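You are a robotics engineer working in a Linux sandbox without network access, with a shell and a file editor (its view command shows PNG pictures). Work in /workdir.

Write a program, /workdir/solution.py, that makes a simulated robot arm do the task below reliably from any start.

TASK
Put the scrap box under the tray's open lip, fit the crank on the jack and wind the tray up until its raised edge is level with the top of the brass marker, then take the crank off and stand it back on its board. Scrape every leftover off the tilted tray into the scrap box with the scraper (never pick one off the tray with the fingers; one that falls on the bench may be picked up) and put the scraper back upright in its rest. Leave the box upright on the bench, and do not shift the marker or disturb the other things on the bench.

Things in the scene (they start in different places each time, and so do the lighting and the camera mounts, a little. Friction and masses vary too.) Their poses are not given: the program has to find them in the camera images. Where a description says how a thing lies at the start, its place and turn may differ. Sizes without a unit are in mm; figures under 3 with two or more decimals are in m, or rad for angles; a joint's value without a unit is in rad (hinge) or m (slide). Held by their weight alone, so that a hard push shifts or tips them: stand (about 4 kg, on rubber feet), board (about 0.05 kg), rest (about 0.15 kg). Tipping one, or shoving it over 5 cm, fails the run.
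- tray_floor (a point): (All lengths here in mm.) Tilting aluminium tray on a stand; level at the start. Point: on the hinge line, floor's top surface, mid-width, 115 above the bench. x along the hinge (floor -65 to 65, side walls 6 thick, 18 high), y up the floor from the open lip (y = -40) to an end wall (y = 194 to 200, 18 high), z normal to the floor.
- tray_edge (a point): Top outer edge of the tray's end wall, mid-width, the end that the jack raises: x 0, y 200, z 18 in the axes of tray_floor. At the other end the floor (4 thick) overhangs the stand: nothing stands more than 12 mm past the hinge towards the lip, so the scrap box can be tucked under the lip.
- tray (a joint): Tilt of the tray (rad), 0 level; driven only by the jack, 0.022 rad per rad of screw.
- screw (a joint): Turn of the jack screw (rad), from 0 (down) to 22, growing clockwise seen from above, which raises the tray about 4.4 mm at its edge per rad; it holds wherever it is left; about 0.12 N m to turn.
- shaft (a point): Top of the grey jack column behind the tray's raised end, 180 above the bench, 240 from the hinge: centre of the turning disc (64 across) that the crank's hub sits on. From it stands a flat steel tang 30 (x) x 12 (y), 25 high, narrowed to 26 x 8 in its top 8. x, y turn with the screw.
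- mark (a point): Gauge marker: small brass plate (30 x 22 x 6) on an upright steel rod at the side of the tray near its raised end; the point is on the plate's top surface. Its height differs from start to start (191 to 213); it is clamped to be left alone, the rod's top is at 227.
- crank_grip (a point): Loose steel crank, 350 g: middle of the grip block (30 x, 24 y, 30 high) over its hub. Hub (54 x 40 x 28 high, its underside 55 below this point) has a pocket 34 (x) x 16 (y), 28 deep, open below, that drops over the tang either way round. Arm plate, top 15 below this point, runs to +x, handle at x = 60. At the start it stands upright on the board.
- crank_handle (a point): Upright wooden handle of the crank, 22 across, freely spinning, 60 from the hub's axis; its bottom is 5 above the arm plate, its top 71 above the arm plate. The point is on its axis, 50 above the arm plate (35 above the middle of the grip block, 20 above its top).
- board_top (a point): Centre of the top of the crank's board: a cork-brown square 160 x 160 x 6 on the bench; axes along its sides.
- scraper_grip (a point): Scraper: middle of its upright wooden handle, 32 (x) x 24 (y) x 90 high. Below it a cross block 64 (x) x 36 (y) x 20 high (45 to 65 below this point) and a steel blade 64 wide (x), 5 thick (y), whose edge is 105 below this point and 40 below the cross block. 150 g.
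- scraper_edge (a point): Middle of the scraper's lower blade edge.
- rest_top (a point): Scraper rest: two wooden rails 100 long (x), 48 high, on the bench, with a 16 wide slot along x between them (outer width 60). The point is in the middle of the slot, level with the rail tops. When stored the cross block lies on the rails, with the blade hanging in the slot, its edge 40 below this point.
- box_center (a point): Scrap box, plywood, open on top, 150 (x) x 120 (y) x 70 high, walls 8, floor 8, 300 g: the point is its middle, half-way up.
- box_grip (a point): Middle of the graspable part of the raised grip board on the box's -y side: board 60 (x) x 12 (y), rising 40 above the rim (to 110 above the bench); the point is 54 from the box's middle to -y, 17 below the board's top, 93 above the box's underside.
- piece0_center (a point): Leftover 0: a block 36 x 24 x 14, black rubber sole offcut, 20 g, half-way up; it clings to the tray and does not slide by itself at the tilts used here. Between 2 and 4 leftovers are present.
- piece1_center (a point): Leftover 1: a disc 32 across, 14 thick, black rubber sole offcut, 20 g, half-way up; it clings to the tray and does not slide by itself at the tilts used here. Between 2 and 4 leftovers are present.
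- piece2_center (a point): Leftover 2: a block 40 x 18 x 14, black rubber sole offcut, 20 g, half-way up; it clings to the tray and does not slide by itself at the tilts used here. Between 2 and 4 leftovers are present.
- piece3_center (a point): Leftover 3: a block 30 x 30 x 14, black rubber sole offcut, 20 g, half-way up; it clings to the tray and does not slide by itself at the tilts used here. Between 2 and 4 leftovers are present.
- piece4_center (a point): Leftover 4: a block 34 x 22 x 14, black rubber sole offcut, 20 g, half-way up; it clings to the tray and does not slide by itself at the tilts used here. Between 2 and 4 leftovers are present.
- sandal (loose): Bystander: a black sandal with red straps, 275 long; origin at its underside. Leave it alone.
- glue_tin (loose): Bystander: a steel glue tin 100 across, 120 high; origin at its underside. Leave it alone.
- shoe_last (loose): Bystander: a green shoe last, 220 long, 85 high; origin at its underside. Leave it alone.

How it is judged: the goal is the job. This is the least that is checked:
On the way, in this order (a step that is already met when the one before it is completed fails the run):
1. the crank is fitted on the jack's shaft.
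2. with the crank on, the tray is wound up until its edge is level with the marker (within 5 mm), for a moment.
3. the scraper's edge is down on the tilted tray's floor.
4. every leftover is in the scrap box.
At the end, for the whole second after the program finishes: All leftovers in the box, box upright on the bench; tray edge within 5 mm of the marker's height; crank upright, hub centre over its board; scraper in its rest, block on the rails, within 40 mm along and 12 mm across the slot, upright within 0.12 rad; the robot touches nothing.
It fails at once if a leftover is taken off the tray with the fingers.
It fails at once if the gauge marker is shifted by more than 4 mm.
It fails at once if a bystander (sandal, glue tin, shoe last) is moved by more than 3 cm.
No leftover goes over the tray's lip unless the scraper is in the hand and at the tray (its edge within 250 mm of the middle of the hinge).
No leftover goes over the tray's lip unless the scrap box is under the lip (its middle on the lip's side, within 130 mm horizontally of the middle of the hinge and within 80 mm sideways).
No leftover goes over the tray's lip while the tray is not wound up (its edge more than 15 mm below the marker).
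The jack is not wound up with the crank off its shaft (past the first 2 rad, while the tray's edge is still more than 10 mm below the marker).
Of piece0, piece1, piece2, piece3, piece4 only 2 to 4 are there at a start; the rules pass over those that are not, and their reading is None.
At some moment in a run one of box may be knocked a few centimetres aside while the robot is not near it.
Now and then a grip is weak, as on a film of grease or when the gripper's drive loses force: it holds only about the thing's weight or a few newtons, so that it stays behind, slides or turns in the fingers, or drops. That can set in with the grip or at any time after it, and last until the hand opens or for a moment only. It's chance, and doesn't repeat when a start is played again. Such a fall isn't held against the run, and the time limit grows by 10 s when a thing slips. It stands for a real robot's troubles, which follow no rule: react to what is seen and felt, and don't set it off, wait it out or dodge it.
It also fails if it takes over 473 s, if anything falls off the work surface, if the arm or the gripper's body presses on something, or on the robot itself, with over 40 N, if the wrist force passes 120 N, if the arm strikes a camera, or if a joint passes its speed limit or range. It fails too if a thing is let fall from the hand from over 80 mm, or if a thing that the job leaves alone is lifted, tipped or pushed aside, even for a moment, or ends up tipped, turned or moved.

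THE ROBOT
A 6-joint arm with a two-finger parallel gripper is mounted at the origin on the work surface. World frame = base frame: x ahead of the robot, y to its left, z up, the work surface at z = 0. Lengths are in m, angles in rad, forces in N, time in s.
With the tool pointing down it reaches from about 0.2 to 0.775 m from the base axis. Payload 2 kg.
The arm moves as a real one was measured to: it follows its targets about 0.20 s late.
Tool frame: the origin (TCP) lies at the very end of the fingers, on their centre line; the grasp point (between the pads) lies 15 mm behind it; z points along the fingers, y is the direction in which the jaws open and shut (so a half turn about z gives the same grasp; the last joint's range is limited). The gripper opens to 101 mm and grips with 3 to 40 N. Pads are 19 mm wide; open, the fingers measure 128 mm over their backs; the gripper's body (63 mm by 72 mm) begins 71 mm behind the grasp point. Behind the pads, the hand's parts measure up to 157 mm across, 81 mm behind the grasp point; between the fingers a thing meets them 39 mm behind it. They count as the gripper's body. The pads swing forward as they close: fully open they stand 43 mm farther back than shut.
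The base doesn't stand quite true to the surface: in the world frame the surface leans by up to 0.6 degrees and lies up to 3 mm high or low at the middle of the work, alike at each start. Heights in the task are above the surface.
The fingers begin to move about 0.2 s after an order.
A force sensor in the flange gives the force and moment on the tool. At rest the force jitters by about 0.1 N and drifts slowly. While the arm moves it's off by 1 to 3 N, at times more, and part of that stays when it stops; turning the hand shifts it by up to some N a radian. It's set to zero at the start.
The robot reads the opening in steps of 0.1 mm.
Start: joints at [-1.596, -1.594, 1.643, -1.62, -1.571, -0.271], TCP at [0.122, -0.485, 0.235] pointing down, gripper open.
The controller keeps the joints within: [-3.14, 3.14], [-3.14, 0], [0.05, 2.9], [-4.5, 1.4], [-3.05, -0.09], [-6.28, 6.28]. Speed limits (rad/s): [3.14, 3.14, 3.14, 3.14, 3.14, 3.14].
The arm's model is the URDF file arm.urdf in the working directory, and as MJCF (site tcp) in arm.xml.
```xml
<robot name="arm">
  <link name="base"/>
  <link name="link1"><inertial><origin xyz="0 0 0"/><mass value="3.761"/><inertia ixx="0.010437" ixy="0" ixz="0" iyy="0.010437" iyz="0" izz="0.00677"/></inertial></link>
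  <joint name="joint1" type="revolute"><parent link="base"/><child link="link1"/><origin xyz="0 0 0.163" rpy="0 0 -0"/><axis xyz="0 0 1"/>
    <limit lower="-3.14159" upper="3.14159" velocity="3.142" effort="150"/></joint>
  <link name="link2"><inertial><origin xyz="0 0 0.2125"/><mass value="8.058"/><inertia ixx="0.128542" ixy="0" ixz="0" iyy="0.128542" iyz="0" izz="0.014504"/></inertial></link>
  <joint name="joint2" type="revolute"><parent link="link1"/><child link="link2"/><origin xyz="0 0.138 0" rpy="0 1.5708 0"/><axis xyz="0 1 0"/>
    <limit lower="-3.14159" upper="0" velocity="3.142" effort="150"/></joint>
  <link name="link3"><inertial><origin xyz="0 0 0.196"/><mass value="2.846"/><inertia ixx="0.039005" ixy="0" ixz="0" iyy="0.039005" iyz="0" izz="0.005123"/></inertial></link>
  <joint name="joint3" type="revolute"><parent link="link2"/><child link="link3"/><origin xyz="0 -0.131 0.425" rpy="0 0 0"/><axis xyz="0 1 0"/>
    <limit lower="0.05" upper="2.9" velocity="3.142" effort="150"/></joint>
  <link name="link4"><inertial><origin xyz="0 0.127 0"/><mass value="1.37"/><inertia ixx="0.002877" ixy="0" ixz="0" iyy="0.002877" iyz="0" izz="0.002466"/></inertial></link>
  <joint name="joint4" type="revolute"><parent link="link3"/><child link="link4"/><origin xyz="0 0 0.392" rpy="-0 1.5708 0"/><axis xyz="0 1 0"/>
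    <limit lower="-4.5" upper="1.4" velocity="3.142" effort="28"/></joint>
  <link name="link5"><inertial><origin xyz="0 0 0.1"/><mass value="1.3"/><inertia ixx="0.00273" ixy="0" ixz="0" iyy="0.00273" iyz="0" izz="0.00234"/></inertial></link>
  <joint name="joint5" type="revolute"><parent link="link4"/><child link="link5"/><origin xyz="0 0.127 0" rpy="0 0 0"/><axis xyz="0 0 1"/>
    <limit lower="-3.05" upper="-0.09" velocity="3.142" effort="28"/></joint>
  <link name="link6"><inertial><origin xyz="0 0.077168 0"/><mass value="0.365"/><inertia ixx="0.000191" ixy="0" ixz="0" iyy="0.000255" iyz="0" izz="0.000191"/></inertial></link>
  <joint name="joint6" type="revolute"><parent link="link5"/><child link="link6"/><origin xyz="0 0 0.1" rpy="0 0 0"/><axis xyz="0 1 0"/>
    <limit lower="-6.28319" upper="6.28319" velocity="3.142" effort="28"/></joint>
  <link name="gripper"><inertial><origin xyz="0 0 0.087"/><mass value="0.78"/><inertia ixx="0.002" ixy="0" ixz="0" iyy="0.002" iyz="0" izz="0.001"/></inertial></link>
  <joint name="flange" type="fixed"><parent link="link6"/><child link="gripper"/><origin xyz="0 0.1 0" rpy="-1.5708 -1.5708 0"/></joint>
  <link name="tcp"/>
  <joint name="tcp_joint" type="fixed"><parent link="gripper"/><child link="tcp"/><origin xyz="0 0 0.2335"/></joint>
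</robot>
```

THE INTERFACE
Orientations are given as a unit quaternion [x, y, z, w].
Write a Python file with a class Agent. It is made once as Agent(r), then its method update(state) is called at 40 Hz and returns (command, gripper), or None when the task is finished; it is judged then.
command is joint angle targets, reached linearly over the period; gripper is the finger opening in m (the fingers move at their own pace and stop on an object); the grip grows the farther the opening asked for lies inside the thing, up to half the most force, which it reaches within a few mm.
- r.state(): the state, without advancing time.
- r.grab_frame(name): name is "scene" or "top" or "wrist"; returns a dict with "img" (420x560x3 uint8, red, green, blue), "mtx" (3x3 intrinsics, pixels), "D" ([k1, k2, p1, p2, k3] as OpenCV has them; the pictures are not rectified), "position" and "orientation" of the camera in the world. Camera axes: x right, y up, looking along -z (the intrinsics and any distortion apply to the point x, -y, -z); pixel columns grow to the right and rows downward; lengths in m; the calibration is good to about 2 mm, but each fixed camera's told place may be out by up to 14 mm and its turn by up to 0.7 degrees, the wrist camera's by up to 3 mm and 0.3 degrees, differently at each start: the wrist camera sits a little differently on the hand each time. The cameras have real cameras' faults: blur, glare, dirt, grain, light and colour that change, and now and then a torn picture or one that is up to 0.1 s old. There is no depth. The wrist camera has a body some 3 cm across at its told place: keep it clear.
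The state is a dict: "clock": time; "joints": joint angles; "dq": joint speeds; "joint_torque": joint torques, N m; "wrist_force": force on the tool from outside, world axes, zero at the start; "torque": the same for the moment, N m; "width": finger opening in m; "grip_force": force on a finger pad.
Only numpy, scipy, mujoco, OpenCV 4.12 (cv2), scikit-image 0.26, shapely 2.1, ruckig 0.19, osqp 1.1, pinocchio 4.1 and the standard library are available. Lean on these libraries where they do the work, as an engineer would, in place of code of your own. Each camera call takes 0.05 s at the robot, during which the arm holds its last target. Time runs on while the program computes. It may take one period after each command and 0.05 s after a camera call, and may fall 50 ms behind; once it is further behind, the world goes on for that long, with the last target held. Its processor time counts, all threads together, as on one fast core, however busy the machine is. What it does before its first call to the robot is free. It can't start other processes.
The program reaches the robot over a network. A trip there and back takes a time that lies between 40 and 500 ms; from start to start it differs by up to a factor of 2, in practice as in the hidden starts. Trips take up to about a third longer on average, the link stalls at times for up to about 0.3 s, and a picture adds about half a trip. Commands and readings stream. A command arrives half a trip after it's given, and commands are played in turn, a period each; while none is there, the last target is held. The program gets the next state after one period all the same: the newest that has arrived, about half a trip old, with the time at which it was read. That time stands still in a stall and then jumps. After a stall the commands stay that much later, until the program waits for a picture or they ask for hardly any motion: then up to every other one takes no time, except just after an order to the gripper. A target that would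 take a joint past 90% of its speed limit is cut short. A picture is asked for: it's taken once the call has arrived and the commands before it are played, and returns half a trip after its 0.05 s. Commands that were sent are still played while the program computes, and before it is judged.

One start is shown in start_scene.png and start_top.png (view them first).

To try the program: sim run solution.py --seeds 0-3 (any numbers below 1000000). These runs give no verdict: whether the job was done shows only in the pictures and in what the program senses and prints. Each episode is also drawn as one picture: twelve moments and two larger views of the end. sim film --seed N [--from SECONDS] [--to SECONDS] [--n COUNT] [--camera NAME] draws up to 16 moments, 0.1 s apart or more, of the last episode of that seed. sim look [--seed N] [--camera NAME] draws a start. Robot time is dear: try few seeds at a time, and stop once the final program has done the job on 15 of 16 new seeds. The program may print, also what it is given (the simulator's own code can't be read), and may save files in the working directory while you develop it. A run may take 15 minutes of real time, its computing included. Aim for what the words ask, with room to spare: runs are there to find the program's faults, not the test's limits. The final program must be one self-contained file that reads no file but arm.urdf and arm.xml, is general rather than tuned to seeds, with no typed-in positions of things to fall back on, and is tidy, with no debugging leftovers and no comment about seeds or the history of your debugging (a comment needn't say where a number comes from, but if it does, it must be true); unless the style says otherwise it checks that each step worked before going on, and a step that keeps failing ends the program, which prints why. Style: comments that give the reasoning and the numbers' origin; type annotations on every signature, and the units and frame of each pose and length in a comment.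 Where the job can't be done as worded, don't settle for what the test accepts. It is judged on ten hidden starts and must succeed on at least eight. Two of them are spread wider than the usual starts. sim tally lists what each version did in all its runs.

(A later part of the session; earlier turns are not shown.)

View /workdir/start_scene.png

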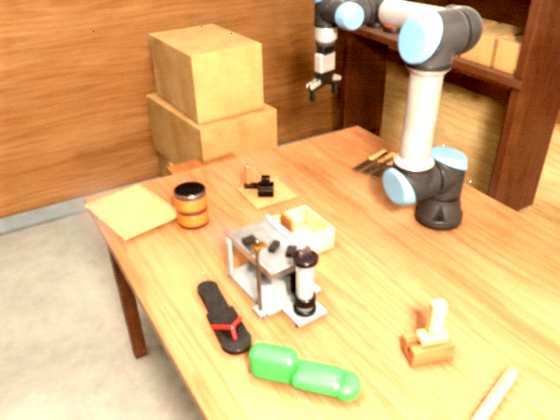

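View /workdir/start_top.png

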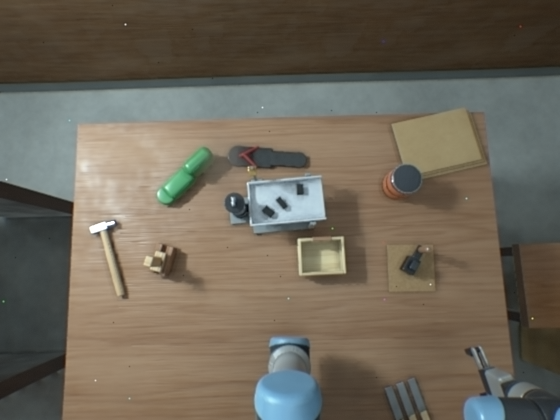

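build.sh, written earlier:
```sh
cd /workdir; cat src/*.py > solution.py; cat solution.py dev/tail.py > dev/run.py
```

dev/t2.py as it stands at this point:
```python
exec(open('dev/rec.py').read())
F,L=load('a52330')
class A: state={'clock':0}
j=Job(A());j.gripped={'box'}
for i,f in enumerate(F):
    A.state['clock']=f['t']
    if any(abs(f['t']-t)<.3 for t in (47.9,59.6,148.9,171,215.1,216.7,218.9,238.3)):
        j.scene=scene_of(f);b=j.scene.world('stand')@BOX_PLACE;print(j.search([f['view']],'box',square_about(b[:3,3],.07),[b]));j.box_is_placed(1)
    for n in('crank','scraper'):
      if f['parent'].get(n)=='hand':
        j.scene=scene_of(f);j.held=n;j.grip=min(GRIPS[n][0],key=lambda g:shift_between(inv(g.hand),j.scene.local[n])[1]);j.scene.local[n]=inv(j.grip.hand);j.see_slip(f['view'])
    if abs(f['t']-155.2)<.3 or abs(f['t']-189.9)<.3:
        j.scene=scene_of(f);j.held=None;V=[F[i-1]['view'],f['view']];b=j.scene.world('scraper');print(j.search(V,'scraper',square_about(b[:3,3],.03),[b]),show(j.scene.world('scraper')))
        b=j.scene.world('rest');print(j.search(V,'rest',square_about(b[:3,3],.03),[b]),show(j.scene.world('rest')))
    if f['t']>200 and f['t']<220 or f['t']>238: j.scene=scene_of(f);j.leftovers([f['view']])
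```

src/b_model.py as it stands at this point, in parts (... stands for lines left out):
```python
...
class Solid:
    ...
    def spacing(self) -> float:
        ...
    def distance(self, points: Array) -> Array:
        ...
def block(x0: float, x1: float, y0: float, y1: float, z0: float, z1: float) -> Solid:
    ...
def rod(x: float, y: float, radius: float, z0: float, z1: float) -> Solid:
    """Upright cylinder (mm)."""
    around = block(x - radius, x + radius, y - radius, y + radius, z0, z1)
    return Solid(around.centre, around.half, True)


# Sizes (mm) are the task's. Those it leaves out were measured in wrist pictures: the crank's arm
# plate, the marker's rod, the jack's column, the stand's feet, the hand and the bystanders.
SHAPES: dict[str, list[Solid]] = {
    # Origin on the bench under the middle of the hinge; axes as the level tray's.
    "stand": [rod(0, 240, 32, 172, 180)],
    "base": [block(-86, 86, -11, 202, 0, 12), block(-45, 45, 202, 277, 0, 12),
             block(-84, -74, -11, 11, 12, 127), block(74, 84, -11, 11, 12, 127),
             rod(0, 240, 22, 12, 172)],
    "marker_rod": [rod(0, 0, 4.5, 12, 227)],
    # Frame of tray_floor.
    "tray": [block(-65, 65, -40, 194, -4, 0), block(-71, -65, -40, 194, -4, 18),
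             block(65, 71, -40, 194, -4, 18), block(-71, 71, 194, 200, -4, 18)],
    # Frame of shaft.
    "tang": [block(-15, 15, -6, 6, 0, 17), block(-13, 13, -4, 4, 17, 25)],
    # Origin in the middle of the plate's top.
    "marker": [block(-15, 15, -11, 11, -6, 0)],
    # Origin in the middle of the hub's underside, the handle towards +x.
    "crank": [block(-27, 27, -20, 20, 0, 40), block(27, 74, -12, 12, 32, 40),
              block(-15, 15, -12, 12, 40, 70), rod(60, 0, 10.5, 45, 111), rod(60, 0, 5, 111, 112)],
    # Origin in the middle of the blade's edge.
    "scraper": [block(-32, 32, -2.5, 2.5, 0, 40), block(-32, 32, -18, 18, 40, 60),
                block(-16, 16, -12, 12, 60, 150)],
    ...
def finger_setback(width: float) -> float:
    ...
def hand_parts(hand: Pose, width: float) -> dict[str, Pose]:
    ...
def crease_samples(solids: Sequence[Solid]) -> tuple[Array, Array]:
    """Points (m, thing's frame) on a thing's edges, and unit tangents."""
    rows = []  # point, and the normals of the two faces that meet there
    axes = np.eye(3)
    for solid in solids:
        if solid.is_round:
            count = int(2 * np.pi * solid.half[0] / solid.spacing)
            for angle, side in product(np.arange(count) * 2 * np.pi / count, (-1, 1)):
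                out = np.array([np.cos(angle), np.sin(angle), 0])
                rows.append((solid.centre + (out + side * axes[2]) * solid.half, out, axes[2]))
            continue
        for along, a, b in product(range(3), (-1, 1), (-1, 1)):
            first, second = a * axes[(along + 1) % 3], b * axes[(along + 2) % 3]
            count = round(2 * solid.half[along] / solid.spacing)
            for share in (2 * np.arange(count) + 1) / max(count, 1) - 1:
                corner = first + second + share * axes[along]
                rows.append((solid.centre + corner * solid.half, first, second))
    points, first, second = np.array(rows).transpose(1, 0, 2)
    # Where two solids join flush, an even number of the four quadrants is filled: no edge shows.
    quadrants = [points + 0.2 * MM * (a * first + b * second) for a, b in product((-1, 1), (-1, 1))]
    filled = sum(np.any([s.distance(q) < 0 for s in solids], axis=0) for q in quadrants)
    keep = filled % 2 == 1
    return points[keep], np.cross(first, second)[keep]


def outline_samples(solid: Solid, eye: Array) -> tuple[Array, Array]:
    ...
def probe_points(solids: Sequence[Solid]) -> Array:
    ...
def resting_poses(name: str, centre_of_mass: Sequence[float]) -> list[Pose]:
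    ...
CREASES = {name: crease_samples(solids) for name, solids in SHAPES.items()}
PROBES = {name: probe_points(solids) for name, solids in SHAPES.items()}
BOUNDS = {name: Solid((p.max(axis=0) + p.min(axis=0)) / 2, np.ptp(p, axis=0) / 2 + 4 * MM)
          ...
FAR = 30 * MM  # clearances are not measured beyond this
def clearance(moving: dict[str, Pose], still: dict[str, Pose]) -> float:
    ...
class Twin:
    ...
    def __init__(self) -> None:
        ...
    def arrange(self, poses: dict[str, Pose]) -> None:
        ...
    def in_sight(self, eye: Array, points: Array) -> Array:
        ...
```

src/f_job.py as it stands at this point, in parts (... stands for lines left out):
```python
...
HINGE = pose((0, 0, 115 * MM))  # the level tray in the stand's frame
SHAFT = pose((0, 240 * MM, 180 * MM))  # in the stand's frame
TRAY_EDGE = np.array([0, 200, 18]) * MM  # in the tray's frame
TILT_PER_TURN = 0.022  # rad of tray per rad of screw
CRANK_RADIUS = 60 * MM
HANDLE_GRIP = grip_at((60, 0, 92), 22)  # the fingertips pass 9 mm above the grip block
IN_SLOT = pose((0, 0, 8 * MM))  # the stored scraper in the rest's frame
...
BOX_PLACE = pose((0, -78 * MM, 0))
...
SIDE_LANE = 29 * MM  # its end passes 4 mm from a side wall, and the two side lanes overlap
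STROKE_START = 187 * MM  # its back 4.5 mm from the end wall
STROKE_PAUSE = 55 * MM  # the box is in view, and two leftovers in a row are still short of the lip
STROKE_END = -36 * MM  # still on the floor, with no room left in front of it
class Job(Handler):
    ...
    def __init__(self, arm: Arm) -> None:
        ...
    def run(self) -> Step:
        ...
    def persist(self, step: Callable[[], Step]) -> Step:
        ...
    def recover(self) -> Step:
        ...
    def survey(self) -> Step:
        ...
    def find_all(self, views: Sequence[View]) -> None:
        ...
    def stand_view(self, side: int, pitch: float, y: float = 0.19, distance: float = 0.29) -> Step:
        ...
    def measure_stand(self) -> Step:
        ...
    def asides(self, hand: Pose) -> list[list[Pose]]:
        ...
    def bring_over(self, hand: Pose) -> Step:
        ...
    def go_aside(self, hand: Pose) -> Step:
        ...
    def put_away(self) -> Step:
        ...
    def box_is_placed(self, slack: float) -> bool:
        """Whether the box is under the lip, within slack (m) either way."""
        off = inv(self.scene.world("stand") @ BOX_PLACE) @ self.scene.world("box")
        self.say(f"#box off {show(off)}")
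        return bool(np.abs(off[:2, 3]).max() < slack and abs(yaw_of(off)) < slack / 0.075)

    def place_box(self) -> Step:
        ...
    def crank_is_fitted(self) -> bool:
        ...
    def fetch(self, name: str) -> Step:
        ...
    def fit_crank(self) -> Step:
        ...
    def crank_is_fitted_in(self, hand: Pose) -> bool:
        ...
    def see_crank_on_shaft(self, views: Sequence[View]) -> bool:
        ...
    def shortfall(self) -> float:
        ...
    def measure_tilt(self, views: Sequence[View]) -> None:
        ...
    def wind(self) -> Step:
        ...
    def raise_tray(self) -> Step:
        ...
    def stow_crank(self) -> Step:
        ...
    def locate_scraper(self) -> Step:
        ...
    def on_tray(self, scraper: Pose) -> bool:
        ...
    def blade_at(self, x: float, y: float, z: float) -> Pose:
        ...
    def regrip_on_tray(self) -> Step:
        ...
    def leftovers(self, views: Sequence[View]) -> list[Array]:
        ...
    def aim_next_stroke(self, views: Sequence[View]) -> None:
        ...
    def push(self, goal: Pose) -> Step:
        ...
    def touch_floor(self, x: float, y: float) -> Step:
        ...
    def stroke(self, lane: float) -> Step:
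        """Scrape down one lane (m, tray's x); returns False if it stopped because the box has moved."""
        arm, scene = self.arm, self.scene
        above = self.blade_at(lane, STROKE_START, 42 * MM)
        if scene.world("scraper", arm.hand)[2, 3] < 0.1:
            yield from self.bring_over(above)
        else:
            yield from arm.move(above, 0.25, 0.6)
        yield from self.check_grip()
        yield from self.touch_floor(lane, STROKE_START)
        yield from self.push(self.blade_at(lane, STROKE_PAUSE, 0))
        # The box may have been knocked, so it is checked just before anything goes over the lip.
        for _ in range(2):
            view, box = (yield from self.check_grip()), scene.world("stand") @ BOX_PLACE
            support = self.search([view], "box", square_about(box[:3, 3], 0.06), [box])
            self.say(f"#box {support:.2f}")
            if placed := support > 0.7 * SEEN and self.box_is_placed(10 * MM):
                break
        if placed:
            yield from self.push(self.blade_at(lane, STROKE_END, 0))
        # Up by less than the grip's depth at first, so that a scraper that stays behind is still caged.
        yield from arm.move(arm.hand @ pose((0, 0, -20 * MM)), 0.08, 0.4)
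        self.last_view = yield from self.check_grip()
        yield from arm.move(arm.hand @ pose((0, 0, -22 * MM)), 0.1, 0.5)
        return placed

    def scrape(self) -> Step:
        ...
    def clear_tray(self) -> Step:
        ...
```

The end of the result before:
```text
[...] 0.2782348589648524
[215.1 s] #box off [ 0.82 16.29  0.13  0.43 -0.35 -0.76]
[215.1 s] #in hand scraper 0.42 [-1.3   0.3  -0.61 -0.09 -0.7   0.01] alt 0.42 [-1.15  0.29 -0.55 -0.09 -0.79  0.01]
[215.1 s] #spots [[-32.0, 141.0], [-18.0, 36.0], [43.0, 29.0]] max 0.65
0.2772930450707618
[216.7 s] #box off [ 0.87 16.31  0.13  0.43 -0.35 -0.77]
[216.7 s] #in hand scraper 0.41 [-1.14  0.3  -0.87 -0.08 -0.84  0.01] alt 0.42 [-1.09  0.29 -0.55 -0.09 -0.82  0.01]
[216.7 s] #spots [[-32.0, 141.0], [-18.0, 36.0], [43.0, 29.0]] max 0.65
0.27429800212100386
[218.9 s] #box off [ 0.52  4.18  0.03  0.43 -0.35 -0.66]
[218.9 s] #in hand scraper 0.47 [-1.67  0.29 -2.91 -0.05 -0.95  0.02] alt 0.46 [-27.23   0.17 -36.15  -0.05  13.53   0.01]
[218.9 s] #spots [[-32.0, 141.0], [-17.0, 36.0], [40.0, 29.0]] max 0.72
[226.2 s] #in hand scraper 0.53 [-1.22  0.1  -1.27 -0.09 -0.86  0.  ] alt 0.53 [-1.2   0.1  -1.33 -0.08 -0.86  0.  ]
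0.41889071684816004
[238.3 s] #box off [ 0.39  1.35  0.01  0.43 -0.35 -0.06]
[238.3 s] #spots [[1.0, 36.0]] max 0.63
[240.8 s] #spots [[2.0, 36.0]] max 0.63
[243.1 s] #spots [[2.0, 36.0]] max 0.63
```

```bash
cd /workdir; cat > dev/t2.py <<'E'
exec(open('dev/rec.py').read())
F,L=load('a52330');out=[]
def at(t):return min(F,key=lambda f:abs(f['t']-t))
for t in (215.1,238.3,171):
    f=at(t);sc=scene_of(f);sc.put('box',sc.world('stand')@BOX_PLACE@pose((.001,.001,0)));out.append(overlay(sc,f['view'],['box'],3,640))
for t in (184.7,187.3,189.9,152.5):
    f=at(t);sc=scene_of(f);sc.put('scraper',pose((.4621,-.3355,.0105),(0,0,np.radians(177))));sc.put('rest',pose((.459,-.3352,.0025),(0,0,np.radians(176.5))));out.append(overlay(sc,f['view'],['scraper','rest'],4,640))
for t in (196.3,203.7):
    f=at(t);sc=scene_of(f);out.append(overlay(sc,f['view'],['scraper'],3.5,640))
mont(out,'dev/m.png',3)
E
python dev/t2.py
```

View /workdir/dev/m.png

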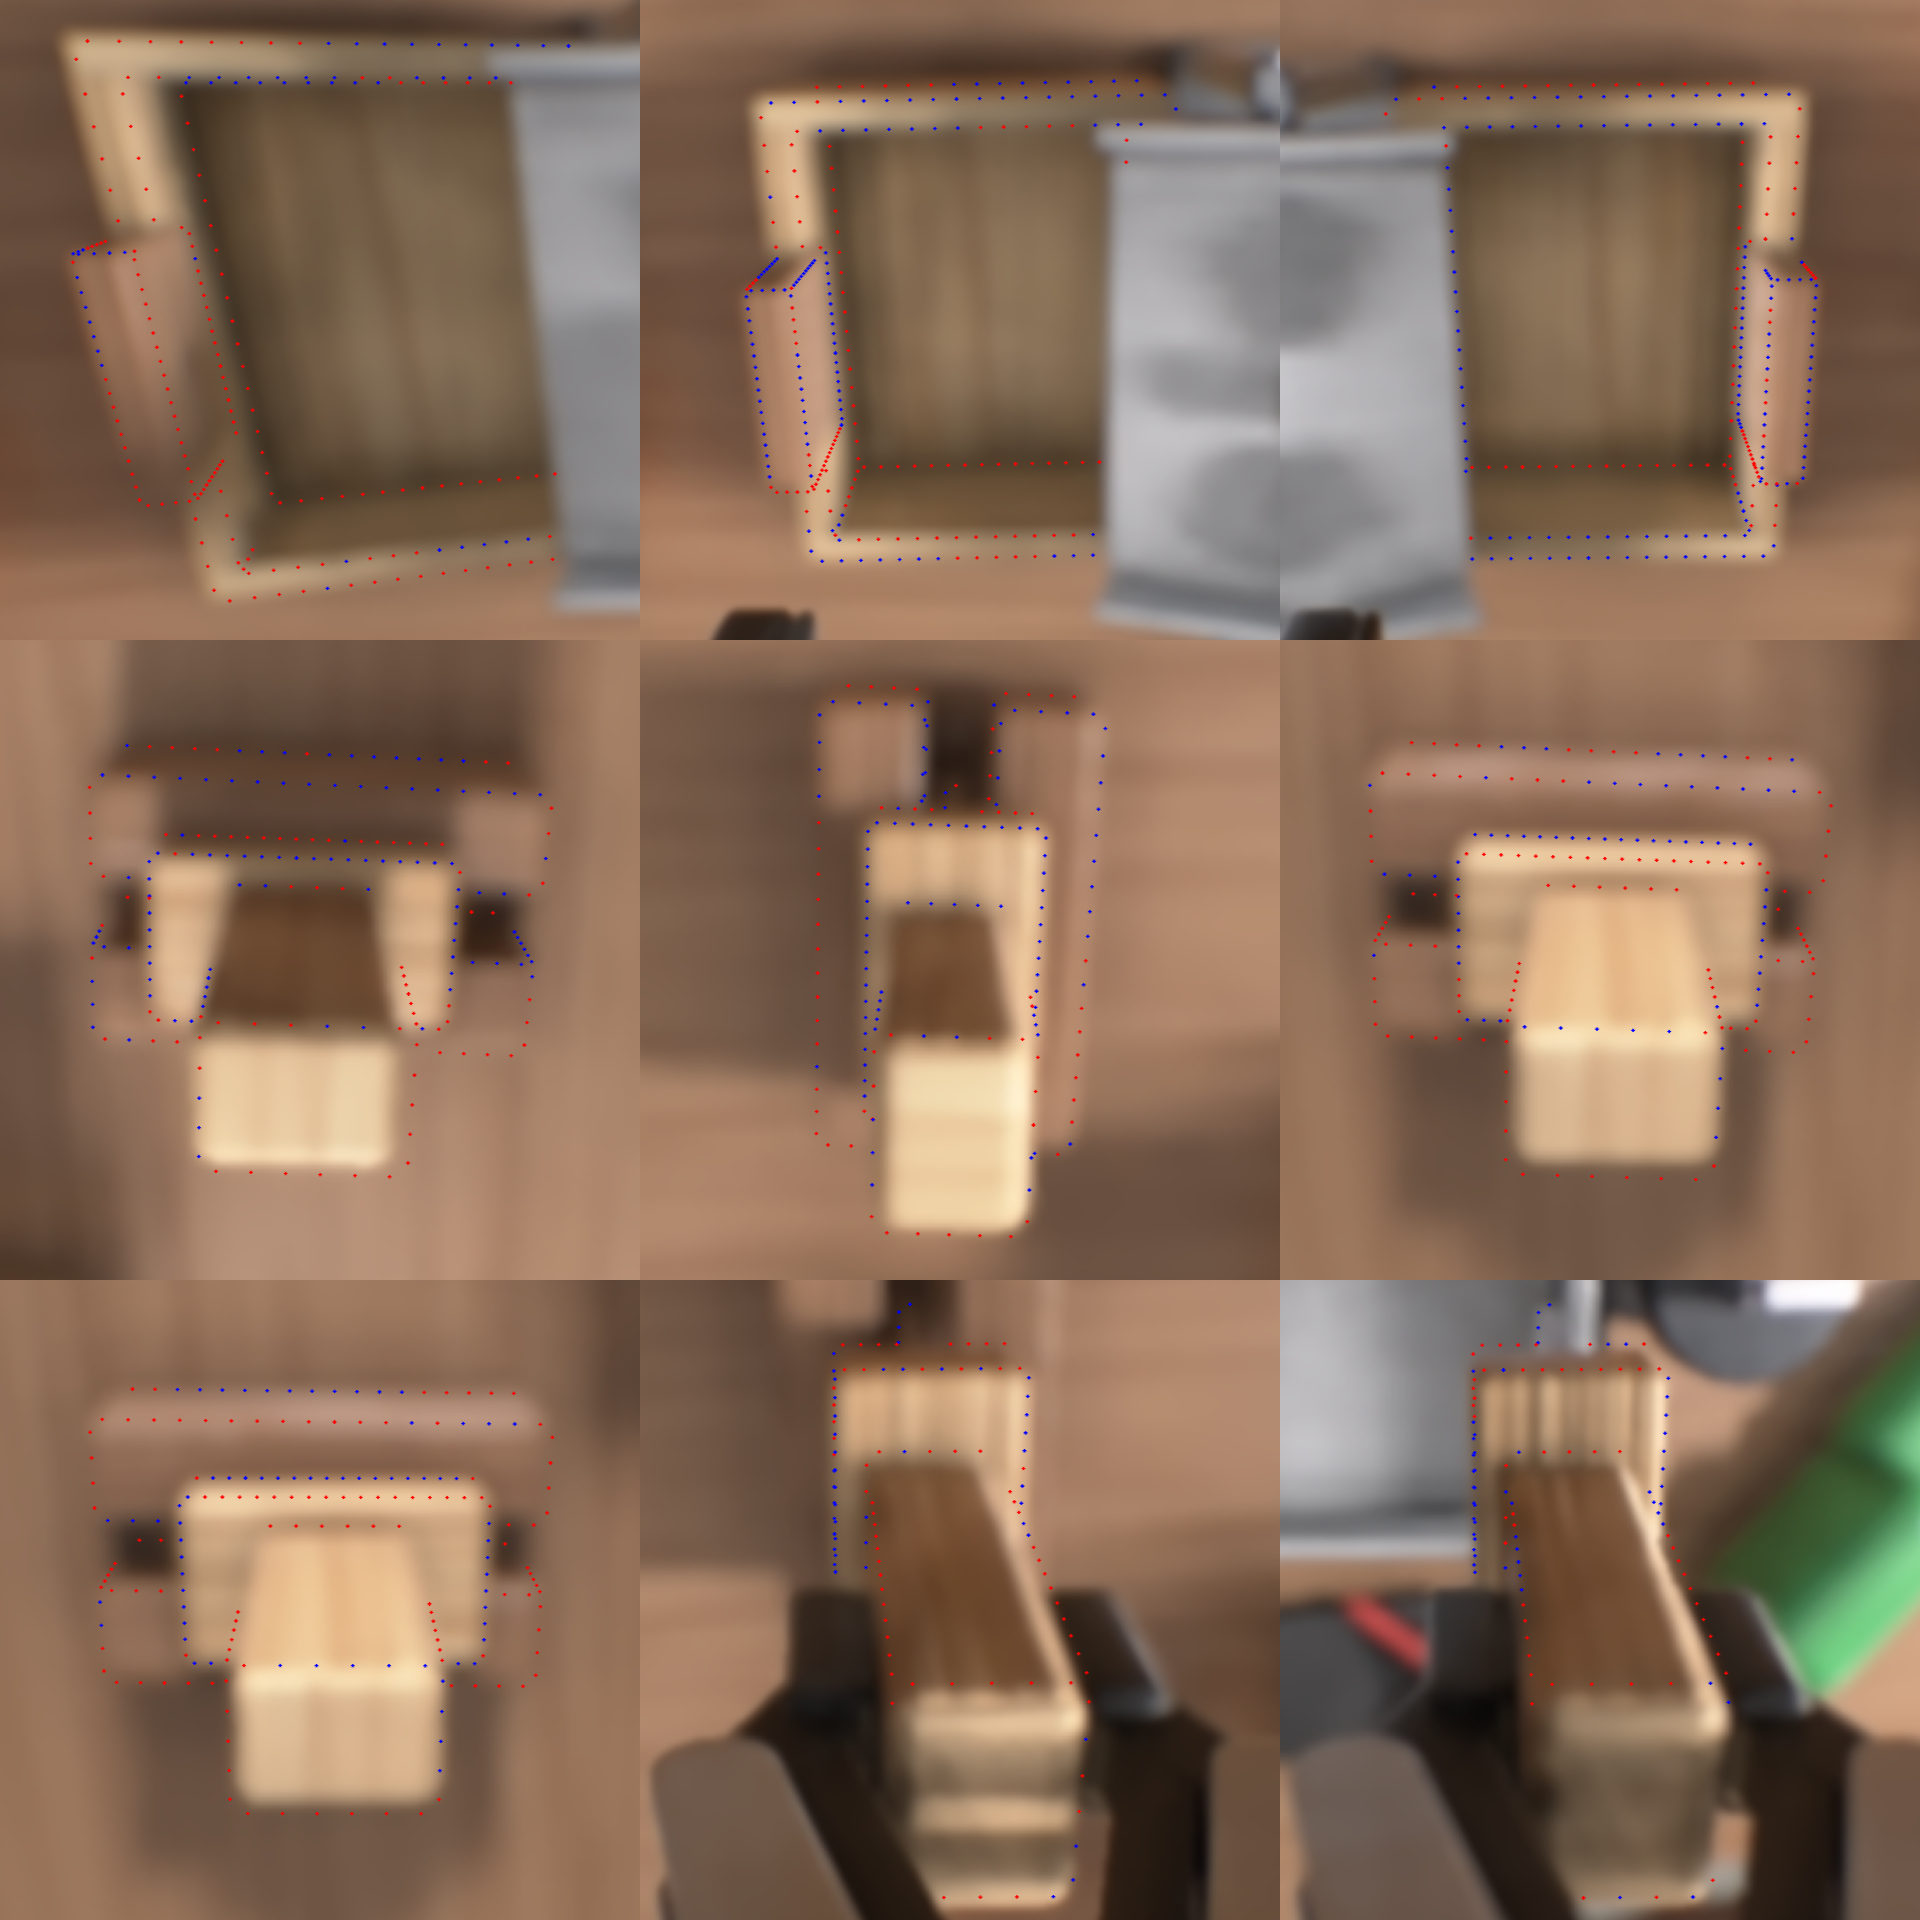

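```bash
cd /workdir; python - <<'E'
p='src/b_model.py';s=open(p).read()
s=s.replace('''    # Origin in the middle of the blade's edge.
    "scraper": [block(-32, 32, -2.5, 2.5, 0, 40), block(-32, 32, -18, 18, 40, 60),
                block(-16, 16, -12, 12, 60, 150)],''','''    # Origin in the middle of the blade's edge. The wood's edges are rounded, so it looks 1 mm slimmer.
    "scraper": [block(-32, 32, -2.5, 2.5, 0, 40), block(-31.5, 31.5, -17.5, 17.5, 40, 60),
                block(-15, 15, -11, 11, 60, 149)],''')
s=s.replace('''    keep = filled % 2 == 1
''','''    # The inside corners of the box and the tray, the only large things, show as soft shade only.
    keep = (filled == 1) | ((filled == 3) & (solids[0].half.max() < 60 * MM))
''')
open(p,'w').write(s)
p='src/f_job.py';s=open(p).read()
s=s.replace('''        return bool(np.abs(off[:2, 3]).max() < slack and abs(yaw_of(off)) < slack / 0.075)''','''        # Farther in is as good, since the stand stops it; a turn counts by how far it moves the ends.
        return bool(max(abs(off[0, 3]), -off[1, 3], abs(yaw_of(off)) * 75 * MM) < slack)''').replace("self.box_is_placed(10 * MM)","self.box_is_placed(12 * MM)")
open(p,'w').write(s)
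E
sh dev/build.sh; cat > dev/go.sh <<'E'
cd /workdir; sh dev/build.sh
for s in "$@"; do sim run dev/run.py --seeds $s > dev/log_$s.txt 2>&1 & done; wait
E
time sh dev/go.sh 2 3; cat dev/log_2.txt dev/log_3.txt | cut -c1-190
```

```text
seed 2: ran (266.77 s, 19.98 s of it while the program computed)
  peaks (forces smoothed over 0.04 s; joint_speed as a share of its limit): {'wrist_N': 29.69, 'joint_speed': 0.6}
  printed:
    REC dev/rec/27491b.pkl
    [ 10.6 s] #stand 0.57 [596.7, -89.3, -1.9, 0.0, 0.0, -6.8]
    [ 10.6 s] #box 0.55 [393.5, 108.2, 1.9, 0.0, 0.0, 87.7]
    [ 10.6 s] #tin 0.56 [674.9, -369.0, -2.9, 0.0, 0.0, -84.0]
    [ 10.6 s] #crank 0.53 [486.3, -407.1, 7.3, 0.0, 0.0, 63.7]
    [ 10.6 s] #rest 0.47 [502.0, 390.5, -0.4, 0.0, 0.0, -2.3]
    [ 10.6 s] survey: done
    [ 28.9 s] #stand 0.60 [592.8, -91.7, 1.2, -0.4, 0.3, -7.2] mount [-1.1, -1.2, -3.2, 0.1, -0.0, 0.3] tang 0.47 [0.0, 240.0, 180.0, 0.0, 0.0, -0.5] marker 0.58 [86.8, 175.1, 204.5, 0.0, 0.
    [ 28.9 s] the marker is 204.5 mm high
    [ 28.9 s] measure stand: done
    [ 32.3 s] #located box 0.49 [391.9, 108.2, 0.9, 0.0, 0.0, 87.6] moved [-0.1, 1.5, -1.0, 0.0, 0.0, -0.1]
    [ 32.3 s] #box off [-224.2, 251.2, -0.0, 0.1, -0.6, 94.8]
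    [ 43.1 s] #set down True at -1.0
    [ 46.8 s] #located box 0.52 [582.2, -168.5, 1.8, 0.0, 0.0, -7.3] moved [-0.8, 0.5, 1.0, 0.5, -0.3, -0.1]
    [ 46.8 s] #box off [-0.9, 0.5, -0.0, 0.5, -0.3, -0.1]
    [ 46.8 s] place box: done
    [ 52.2 s] #located crank 0.52 [483.4, -408.0, 7.2, 0.0, 0.0, 61.7] moved [-2.2, 2.2, -0.2, 0.0, 0.0, -2.0]
    [ 58.0 s] #in hand crank 0.52 [-0.3, 0.2, -0.9, -0.1, 0.3, 0.1] alt 0.52 [-0.3, 0.2, -0.9, -0.1, 0.3, 0.1]
    [ 66.8 s] #in hand crank 0.47 [-0.2, 0.1, 0.5, -0.2, 0.1, 0.0] alt 0.47 [-0.2, 0.1, 0.5, -0.2, 0.1, 0.0]
    [ 75.6 s] #set down True at 0.5
    [ 79.2 s] #crank on shaft 0.50 [-0.0, 0.2, 1.0, 0.0, 0.0, -0.4]
    [106.4 s] #tray 0.57
    [106.4 s] the tray's edge is 0.0 mm below the marker
    [106.4 s] #crank on shaft 0.56 [-0.8, -1.5, 2.2, -0.0, 0.0, 103.7]
    [106.4 s] raise tray: done
    [113.0 s] #located crank 0.53 [624.4, 147.2, 179.8, 0.0, 0.0, 97.0] moved [0.6, -1.6, -1.7, -0.4, -0.4, 0.5]
    [120.1 s] #in hand crank 0.46 [0.1, 0.3, 0.1, -0.1, 0.2, 0.1] alt 0.46 [0.1, 0.3, 0.1, -0.1, 0.2, 0.1]
    [128.1 s] #in hand crank 0.52 [0.6, 0.2, -1.1, 0.0, -0.0, 0.0] alt 0.52 [0.6, 0.2, -1.0, 0.0, -0.0, 0.0]
    [132.0 s] #set down True at 0.8
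    [139.0 s] #located crank 0.56 [483.4, -407.9, 6.3, 0.0, 0.0, 106.1] moved [-0.0, -0.1, -1.7, -0.0, 0.0, -0.6]
    [139.0 s] stow crank: done
    [142.2 s] #located box 0.47 [622.3, -196.7, 1.8, 0.0, 0.0, -6.6] moved [43.4, -22.9, 0.0, 0.0, 0.0, 0.7]
    [142.2 s] #box off [42.4, -22.6, 0.0, 0.5, -0.3, 0.6]
    [150.8 s] #set down True at 0.5
    [154.7 s] #located box 0.52 [584.3, -168.1, 1.8, 0.0, 0.0, -7.0] moved [1.1, 1.2, -0.4, 0.5, -0.3, 0.2]
    [154.7 s] #box off [1.1, 1.1, 0.0, 0.5, -0.3, 0.2]
    [160.8 s] #located scraper 0.49 [500.7, 388.1, 6.1, 0.0, 0.0, -2.4] moved [-0.8, -1.8, -1.5, 0.0, 0.0, 0.4]
    [160.8 s] #rest 0.34 [0.5, -0.1, -1.5, 0.0, 0.0, 0.4]
    [160.8 s] #scraper in rest [-1.7, -2.4, 0.0, 0.0, 0.0, -0.5]
    [166.4 s] #in hand scraper 0.50 [-0.1, -0.1, 3.1, 0.1, -0.1, -0.0] alt 0.50 [-0.1, -0.1, 3.1, 0.1, -0.1, -0.0]
    [173.3 s] #in hand scraper 0.52 [-0.3, -0.4, 3.9, 0.2, -0.2, 0.0] alt 0.52 [-0.4, -0.4, 4.0, 0.2, -0.2, 0.0]
    [181.0 s] #floor -3.0
    [186.9 s] #in hand scraper 0.45 [0.6, -0.2, 1.0, 0.1, -0.3, 0.0] alt 0.45 [0.5, -0.2, 1.0, 0.1, -0.3, 0.0]
    [186.9 s] #box 0.47
    [186.9 s] #box off [1.2, 0.6, 0.0, 0.5, -0.3, -0.2]
    [192.5 s] #in hand scraper 0.34 [0.2, -0.2, 0.0, 0.1, -0.0, -0.0] alt 0.34 [0.2, -0.2, -0.1, 0.1, 0.0, -0.0]
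    [196.0 s] #in hand scraper 0.51 [0.1, -0.4, 0.8, 0.2, -0.3, 0.0] alt 0.51 [0.1, -0.4, 0.9, 0.2, -0.3, 0.0]
    [201.9 s] #floor 0.7
    [207.7 s] #in hand scraper 0.49 [0.2, -0.3, 1.3, 0.1, -0.3, 0.0] alt 0.48 [-1.2, -0.3, 3.5, 0.2, 0.6, 0.0]
    [207.7 s] #box 0.44
    [207.7 s] #box off [0.9, 0.4, 0.0, 0.5, -0.3, -0.1]
    [213.0 s] #in hand scraper 0.39 [0.2, -0.2, 0.4, 0.1, -0.0, -0.0] alt 0.34 [-10.7, -0.1, 0.1, 0.1, 4.9, -0.0]
    [216.2 s] #in hand scraper 0.43 [0.1, -0.4, 1.2, 0.2, -0.2, 0.0] alt 0.43 [0.1, -0.4, 1.4, 0.2, -0.2, 0.0]
    [216.2 s] #spots [[7.0, -37.0]] max 0.26
    [218.6 s] #in hand scraper 0.50 [0.1, -0.4, 1.0, 0.2, -0.2, 0.0] alt 0.50 [0.1, -0.4, 1.2, 0.2, -0.2, 0.0]
    [224.8 s] #floor -0.2
    [230.4 s] #in hand scraper 0.45 [0.1, -0.4, 1.6, 0.2, -0.3, 0.0] alt 0.45 [0.2, -0.4, 1.4, 0.2, -0.3, 0.0]
    [230.4 s] #box 0.45
    [230.4 s] #box off [1.0, 0.1, 0.0, 0.5, -0.3, -0.3]
    [235.7 s] #in hand scraper 0.40 [0.2, -0.2, 0.2, 0.1, 0.0, -0.0] alt 0.40 [0.2, -0.3, 0.1, 0.1, 0.1, -0.0]
    [239.1 s] #in hand scraper 0.43 [0.1, -0.4, 1.2, 0.2, -0.2, 0.0] alt 0.43 [0.1, -0.4, 1.4, 0.2, -0.2, 0.0]
    [239.1 s] #spots [[7.0, -37.0]] max 0.27
    [245.2 s] #in hand scraper 0.51 [-0.3, -0.2, -0.0, 0.1, 0.3, 0.0] alt 0.51 [-0.4, -0.2, -0.0, 0.1, 0.3, 0.0]
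    [252.6 s] #set down True at 2.8
    [259.5 s] #located scraper 0.46 [503.1, 391.2, 6.1, 0.0, 0.0, -2.7] moved [0.6, 0.9, -2.8, -0.0, 0.0, -0.7]
    [259.5 s] #rest 0.46 [-0.3, -0.3, -0.0, 0.0, 0.0, 179.4]
    [259.5 s] #scraper in rest [-0.9, -1.2, 0.0, 0.0, 0.0, 179.8]
    [264.7 s] #spots [[2.0, -37.0]] max 0.27
    [264.7 s] #tray 0.61
    [264.7 s] the tray's edge is 0.4 mm below the marker
    [264.7 s] clear tray: done
seed 2 drawn, picture: /workdir/pics/film_21_2.png
1 run
seed 3: stopped at 473.01 s: out of time (473.01 s, 28.27 s of it while the program computed)
  peaks (forces smoothed over 0.04 s; joint_speed as a share of its limit): {'wrist_N': 35.85, 'joint_speed': 0.59}
  printed:
    REC dev/rec/5891d5.pkl
    [ 10.3 s] #stand 0.54 [601.9, -83.3, -0.2, 0.0, 0.0, 2.0]
    [ 10.3 s] #box 0.45 [405.4, -26.4, 2.7, 0.0, 0.0, 91.8]
    [ 10.3 s] #tin 0.53 [688.8, -367.9, -0.7, 0.0, 0.0, 66.0]
    [ 10.3 s] #crank 0.48 [487.0, 343.5, 7.2, 0.0, 0.0, 58.0]
    [ 10.3 s] #rest 0.42 [460.9, -335.5, -1.3, 0.0, 0.0, 177.3]
    [ 10.3 s] survey: done
    [ 27.0 s] #stand 0.60 [599.1, -84.0, 1.1, -0.4, 0.3, 1.3] mount [-1.3, 0.2, -0.8, 0.1, 0.2, 0.5] tang 0.48 [0.0, 240.0, 180.0, 0.0, 0.0, -1.7] marker 0.56 [86.6, 174.8, 193.0, 0.0, 0.0, 
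    [ 27.0 s] the marker is 193.0 mm high
    [ 27.0 s] measure stand: done
    [ 30.4 s] #located box 0.47 [405.0, -24.3, 1.5, 0.0, 0.0, 92.1] moved [2.2, 0.3, -1.2, 0.0, 0.0, 0.4]
    [ 30.4 s] #box off [-192.6, 142.2, 0.0, 0.1, -0.6, 90.8]
    [ 41.0 s] #set down True at -1.0
    [ 44.4 s] #located box 0.44 [554.1, -164.9, 1.6, 0.0, 0.0, -0.2] moved [-46.8, -1.9, 0.8, 0.4, -0.3, -1.6]
    [ 44.4 s] #box off [-46.8, -1.9, -0.2, 0.4, -0.3, -1.6]
    [ 52.5 s] #set down True at -0.1
    [ 56.0 s] #located box 0.51 [601.7, -160.7, 1.6, 0.0, 0.0, 0.8] moved [0.9, 1.4, 0.1, 0.4, -0.3, -0.5]
    [ 56.0 s] #box off [0.8, 1.3, 0.0, 0.4, -0.3, -0.5]
    [ 56.0 s] place box: done
    [ 62.1 s] #located crank 0.57 [487.9, 346.6, 5.8, 0.0, 0.0, 57.2] moved [3.1, 0.9, -1.4, 0.0, 0.0, -0.8]
    [ 67.4 s] #in hand crank 0.54 [-1.2, 0.1, -1.1, -0.0, 0.6, 0.1] alt 0.54 [-1.2, 0.1, -1.1, -0.0, 0.6, 0.1]
    [ 73.0 s] #in hand crank 0.50 [-0.5, 0.1, -0.0, -0.2, 0.2, 0.0] alt 0.50 [-0.6, 0.1, -0.1, -0.2, 0.3, 0.0]
    [ 81.5 s] #set down True at 0.7
    [ 84.8 s] #crank on shaft 0.49 [-0.3, 0.2, 1.0, -0.0, 0.0, -1.7]
    [109.4 s] #tray 0.53
    [109.4 s] the tray's edge is -0.2 mm below the marker
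    [109.4 s] #crank on shaft 0.46 [0.0, -0.1, 1.0, -0.0, 0.0, -91.9]
    [109.4 s] raise tray: done
    [115.4 s] #located crank 0.51 [595.4, 158.0, 180.0, -0.0, -0.0, -90.9] moved [-0.7, 1.1, -0.2, 0.3, 0.4, -0.3]
    [122.4 s] #in hand crank 0.49 [0.2, 0.1, -1.5, -0.2, -0.4, -0.0] alt 0.49 [0.2, 0.1, -1.5, -0.2, -0.4, -0.0]
    [128.5 s] #in hand crank 0.41 [-0.5, -0.3, -2.4, -0.0, -0.1, -0.0] alt 0.41 [-0.5, -0.3, -2.3, -0.1, -0.1, -0.0]
    [132.6 s] #set down True at 0.7
    [139.6 s] #located crank 0.54 [487.8, 346.8, 4.5, 0.0, 0.0, -77.4] moved [-0.2, -0.1, -2.0, -0.0, 0.0, 0.4]
    [139.6 s] stow crank: done
    [143.6 s] #located box 0.51 [601.9, -160.7, 1.6, 0.0, 0.0, 0.6] moved [0.2, -0.0, -0.0, 0.0, 0.0, -0.3]
    [143.6 s] #box off [1.0, 1.3, 0.0, 0.4, -0.3, -0.8]
    [149.2 s] #located scraper 0.52 [462.6, -335.8, 11.6, 0.0, 0.0, -1.8] moved [1.2, -0.4, 4.9, -0.0, -0.0, -178.2]
    [149.2 s] #rest 0.33 [1.4, -0.1, 4.9, -0.0, -0.0, -178.5]
    [149.2 s] #scraper in rest [3.1, -0.3, -0.0, 0.0, 0.0, -0.5]
    [154.6 s] #in hand scraper 0.58 [-1.1, 0.5, -0.9, -0.2, 1.2, 0.0] alt 0.58 [-1.1, 0.5, -0.9, -0.2, 1.2, 0.0]
    [161.6 s] #in hand scraper 0.59 [-1.8, 0.1, -1.1, -0.1, 1.4, 0.0] alt 0.60 [-1.9, 0.1, -1.1, -0.1, 1.4, 0.0]
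    [167.8 s] #floor 1.4
    [173.5 s] #in hand scraper 0.50 [-1.7, 0.2, -1.2, -0.1, 1.0, 0.0] alt 0.49 [-1.7, 0.2, -1.4, -0.1, 0.9, 0.0]
    [173.5 s] #box 0.24
    [173.5 s] #box off [0.4, 0.6, 0.0, 0.4, -0.3, -0.8]
    [178.7 s] #in hand scraper 0.43 [-1.1, -0.2, -3.1, 0.0, -0.1, -0.0] alt 0.43 [-2.1, -0.1, -2.1, -0.0, 1.0, 0.0]
    [182.1 s] #in hand scraper 0.61 [-1.6, 0.2, 0.6, -0.1, 1.4, 0.0] alt 0.61 [-1.7, 0.2, 0.3, -0.1, 1.4, 0.0]
    [187.8 s] #floor 0.6
    [193.3 s] #in hand scraper 0.41 [-2.0, 0.3, -0.4, -0.1, 1.1, 0.0] alt 0.41 [-2.0, 0.4, -0.1, -0.1, 1.2, 0.0]
    [193.3 s] #box 0.27
    [193.3 s] #box off [-0.3, 1.1, 0.0, 0.4, -0.3, 1.0]
    [198.5 s] #in hand scraper 0.52 [-2.1, 0.4, 0.8, -0.1, 1.5, 0.0] alt 0.51 [-2.1, 0.4, 0.9, -0.1, 1.5, 0.0]
    [201.7 s] #in hand scraper 0.57 [-1.5, 0.4, 2.7, -0.1, 1.6, 0.0] alt 0.58 [-1.5, 0.4, 2.8, -0.1, 1.7, 0.0]
    [201.7 s] #spots [[-15.0, -37.0], [50.0, -37.0]] max 0.38
    [203.9 s] #in hand scraper 0.60 [-1.6, 0.2, 1.1, -0.1, 1.4, 0.0] alt 0.60 [-1.6, 0.2, 1.3, -0.1, 1.5, 0.0]
    [209.9 s] #floor -0.0
    [215.8 s] #in hand scraper 0.44 [-1.9, 0.3, -0.2, -0.1, 1.2, 0.0] alt 0.44 [-1.7, 0.3, 0.2, -0.1, 1.2, 0.0]
    [215.8 s] #box 0.33
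    [215.8 s] #box off [0.2, -14.1, -0.1, 0.4, -0.3, -0.3]
    [217.2 s] #in hand scraper 0.46 [-1.8, 0.3, -0.1, -0.1, 1.2, 0.0] alt 0.46 [-1.8, 0.3, -0.2, -0.1, 1.2, 0.0]
    [217.2 s] #box 0.32
    [217.2 s] #box off [0.1, -20.3, -0.2, 0.4, -0.3, -0.5]
    [219.4 s] #in hand scraper 0.46 [-2.3, -0.1, -1.1, -0.0, 1.0, 0.0] alt 0.46 [-2.4, -0.2, -1.7, -0.0, 0.9, 0.0]
    [220.2 s] the box has been knocked out of place
    [225.5 s] #in hand scraper 0.58 [-1.6, 0.6, -0.0, -0.2, 1.2, 0.0] alt 0.59 [-1.4, 0.6, 0.8, -0.2, 1.1, 0.0]
    [234.1 s] #set down True at -1.7
    [238.2 s] #located box 0.55 [601.8, -160.4, 1.8, 0.0, 0.0, 0.5] moved [0.6, 21.9, 0.2, 0.0, 0.0, -0.4]
    [238.2 s] #box off [1.0, 1.6, 0.2, 0.4, -0.3, -0.8]
    [243.8 s] #located scraper 0.49 [459.5, -334.8, 11.6, 0.0, 0.0, -0.6] moved [0.0, 0.5, 1.7, 0.0, 0.0, 0.6]
    [243.8 s] #rest 0.34 [-0.2, 0.1, 0.0, 0.0, 0.0, 0.3]
    [243.8 s] #scraper in rest [0.2, 0.5, -0.0, 0.0, 0.0, 0.3]
    [249.1 s] #in hand scraper 0.56 [-0.9, 0.4, -1.3, -0.1, 1.0, 0.0] alt 0.56 [-0.9, 0.4, -1.3, -0.1, 1.0, 0.0]
    [255.9 s] #in hand scraper 0.58 [-1.6, 0.0, -1.5, -0.1, 1.2, -0.0] alt 0.58 [-1.6, 0.0, -1.5, -0.1, 1.2, -0.0]
    [262.0 s] #floor 1.9
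    [267.7 s] #in hand scraper 0.48 [-1.5, 0.4, 0.7, -0.1, 1.2, 0.0] alt 0.48 [-1.6, 0.3, 0.6, -0.1, 1.2, 0.0]
    [267.7 s] #box 0.33
    [267.7 s] #box off [0.2, -14.0, -0.1, 0.4, -0.3, -0.3]
    [269.1 s] #in hand scraper 0.48 [-1.5, 0.4, 0.8, -0.1, 1.3, 0.0] alt 0.48 [-1.5, 0.4, 0.7, -0.1, 1.3, 0.0]
    [269.1 s] #box 0.32
    [269.1 s] #box off [0.2, -20.2, -0.2, 0.4, -0.3, -0.4]
    [271.3 s] #in hand scraper 0.52 [-1.8, 0.3, 1.9, -0.1, 1.6, 0.0] alt 0.51 [-1.8, 0.3, 2.1, -0.2, 1.6, 0.0]
    [272.0 s] the box has been knocked out of place
    [277.5 s] #in hand scraper 0.62 [-1.5, 0.4, -0.2, -0.2, 1.0, 0.0] alt 0.61 [-1.6, 0.3, -1.4, -0.1, 1.0, 0.0]
    [286.1 s] #set down True at -1.7
    [290.3 s] #located box 0.53 [601.8, -160.3, 1.8, 0.0, 0.0, 0.5] moved [0.6, 21.8, 0.2, 0.0, 0.0, -0.5]
    [290.3 s] #box off [0.9, 1.7, 0.2, 0.4, -0.3, -0.8]
    [295.9 s] #located scraper 0.48 [459.6, -334.7, 11.6, 0.0, 0.0, 178.2] moved [0.2, 0.8, 1.7, 0.0, -0.0, 179.2]
    [295.9 s] #rest 0.34 [-0.2, -0.1, 0.0, 0.0, 0.0, -0.2]
    [295.9 s] #scraper in rest [0.5, 0.8, 0.0, 0.0, 0.0, 179.3]
    [301.2 s] #in hand scraper 0.54 [0.8, -0.4, -1.3, 0.1, -0.9, 0.0] alt 0.54 [0.8, -0.4, -1.3, 0.1, -0.9, 0.0]
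    [307.9 s] #in hand scraper 0.58 [1.5, 0.0, -1.6, 0.1, -1.1, -0.0] alt 0.58 [1.5, 0.0, -1.6, 0.1, -1.1, -0.0]
    [313.9 s] #floor 1.8
    [319.7 s] #in hand scraper 0.49 [1.6, -0.0, -1.2, 0.1, -0.9, 0.0] alt 0.49 [1.6, -0.0, -1.1, 0.1, -0.9, 0.0]
    [319.7 s] #box 0.33
    [319.7 s] #box off [0.2, -14.1, -0.1, 0.4, -0.3, -0.3]
    [321.2 s] #in hand scraper 0.48 [1.7, -0.1, -1.3, 0.1, -1.0, 0.0] alt 0.48 [1.6, -0.0, -1.3, 0.1, -0.9, 0.0]
    [321.2 s] #box 0.32
    [321.2 s] #box off [0.2, -14.1, -0.1, 0.4, -0.3, -0.3]
    [323.4 s] #in hand scraper 0.54 [1.6, -0.3, 2.1, 0.2, -1.6, 0.0] alt 0.54 [1.5, -0.3, 2.2, 0.2, -1.6, 0.0]
    [324.2 s] the box has been knocked out of place
    [329.5 s] #in hand scraper 0.59 [1.3, -0.3, -0.5, 0.2, -1.0, 0.0] alt 0.60 [1.5, -0.3, -2.0, 0.1, -0.8, 0.0]
    [338.0 s] #set down True at -1.5
    [341.9 s] #located box 0.52 [601.7, -160.3, 1.8, 0.0, 0.0, 0.7] moved [0.6, 15.8, 0.1, 0.0, 0.0, -0.3]
    [341.9 s] #box off [0.8, 1.7, 0.1, 0.4, -0.3, -0.6]
    [347.4 s] #located scraper 0.49 [459.4, -335.1, 11.6, 0.0, 0.0, 180.0] moved [-0.3, -0.4, 1.5, -0.0, -0.0, 1.1]
    [347.4 s] #rest 0.33 [-0.1, -0.3, 0.0, 0.0, 0.0, 0.3]
    [347.4 s] #scraper in rest [0.3, 0.6, 0.0, -0.0, -0.0, -179.2]
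    [352.8 s] #in hand scraper 0.52 [0.7, -0.4, -1.6, 0.1, -0.6, 0.0] alt 0.53 [1.3, -0.3, -2.3, 0.1, -1.0, 0.0]
    [359.5 s] #in hand scraper 0.57 [1.7, -0.0, -1.3, 0.1, -1.3, -0.0] alt 0.58 [1.7, -0.0, -1.5, 0.1, -1.2, -0.0]
    [365.9 s] #floor 1.7
    [371.6 s] #in hand scraper 0.47 [1.5, -0.3, 0.4, 0.1, -1.2, 0.0] alt 0.47 [1.5, -0.3, 0.1, 0.1, -1.2, 0.0]
    [371.6 s] #box 0.32
    [371.6 s] #box off [0.2, -20.2, -0.2, 0.4, -0.3, -0.4]
    [373.1 s] #in hand scraper 0.47 [1.5, -0.3, 0.3, 0.1, -1.2, 0.0] alt 0.48 [1.5, -0.3, 0.3, 0.1, -1.2, 0.0]
    [373.1 s] #box 0.32
    [373.1 s] #box off [0.2, -14.0, -0.1, 0.4, -0.3, -0.4]
    [375.3 s] #in hand scraper 0.51 [1.8, -0.3, 1.6, 0.1, -1.6, 0.0] alt 0.51 [1.8, -0.3, 1.6, 0.1, -1.6, 0.0]
    [376.2 s] the box has been knocked out of place
    [381.4 s] #in hand scraper 0.61 [1.6, -0.4, -0.8, 0.2, -1.0, 0.0] alt 0.61 [1.8, -0.3, -1.9, 0.1, -0.9, 0.0]
    [389.6 s] #set down True at -1.4
    [393.7 s] #located box 0.52 [601.8, -160.3, 1.8, 0.0, 0.0, 0.7] moved [0.6, 15.7, 0.1, 0.0, 0.0, -0.3]
    [393.7 s] #box off [0.9, 1.7, 0.1, 0.4, -0.3, -0.7]
    [399.3 s] #located scraper 0.48 [459.1, -335.1, 11.6, 0.0, 0.0, 178.6] moved [-0.1, -0.6, 1.4, -0.0, -0.0, -0.6]
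    [399.3 s] #rest 0.35 [0.1, -0.5, 0.0, 0.0, 0.0, 0.8]
    [399.3 s] #scraper in rest [-0.0, 1.0, 0.0, 0.0, 0.0, 178.7]
    [404.5 s] #in hand scraper 0.57 [1.0, -0.4, -1.2, 0.2, -1.0, 0.0] alt 0.57 [0.9, -0.4, -1.5, 0.1, -0.9, 0.0]
    [411.3 s] #in hand scraper 0.58 [2.1, 0.0, -1.5, 0.1, -1.2, -0.0] alt 0.58 [2.1, 0.0, -1.5, 0.1, -1.2, -0.0]
    [417.4 s] #floor 1.7
    [423.2 s] #in hand scraper 0.49 [1.5, -0.1, -0.6, 0.1, -1.0, 0.0] alt 0.50 [1.5, -0.1, -0.4, 0.1, -1.0, 0.0]
    [423.2 s] #box 0.32
    [423.2 s] #box off [0.1, -20.3, -0.2, 0.4, -0.3, -0.4]
    [424.8 s] #in hand scraper 0.49 [1.6, -0.1, -0.9, 0.1, -1.0, 0.0] alt 0.49 [1.5, -0.1, -0.5, 0.1, -1.0, 0.0]
    [424.8 s] #box 0.32
    [424.8 s] #box off [0.1, -20.3, -0.2, 0.4, -0.3, -0.5]
    [426.8 s] #in hand scraper 0.54 [1.7, -0.3, 2.2, 0.2, -1.7, 0.0] alt 0.54 [1.7, -0.3, 1.9, 0.2, -1.6, 0.0]
    [427.6 s] the box has been knocked out of place
    [432.8 s] #in hand scraper 0.55 [0.7, -0.5, -1.7, 0.1, 0.1, 0.0] alt 0.53 [22.7, -0.2, -32.2, 0.1, -12.9, -0.0]
    [441.0 s] #set down True at -1.5
    [445.0 s] #located box 0.55 [601.8, -160.3, 1.8, 0.0, 0.0, 0.5] moved [0.6, 21.9, 0.2, 0.0, 0.0, -0.3]
    [445.0 s] #box off [1.0, 1.6, 0.2, 0.4, -0.3, -0.9]
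    [450.6 s] #located scraper 0.49 [459.4, -335.4, 11.6, 0.0, 0.0, -0.8] moved [-0.3, -0.6, 1.5, -0.0, 0.0, 179.3]
    [450.6 s] #rest 0.34 [0.4, 0.4, 0.0, 0.0, 0.0, -0.6]
    [450.6 s] #scraper in rest [-0.1, 0.3, -0.0, 0.0, 0.0, -0.1]
    [455.9 s] #in hand scraper 0.52 [-0.3, 0.3, -2.5, -0.1, 0.1, 0.0] alt 0.54 [-1.0, 0.4, -1.4, -0.1, 1.0, 0.0]
    [462.5 s] #in hand scraper 0.58 [-1.6, 0.0, -1.8, -0.1, 1.1, -0.0] alt 0.58 [-1.7, -0.0, -2.0, -0.1, 1.1, -0.0]
    [468.6 s] #floor 1.7
seed 3 drawn, picture: /workdir/pics/film_20_3.png
1 run

real	11m4.449s
user	0m0.063s
sys	0m0.048s
```

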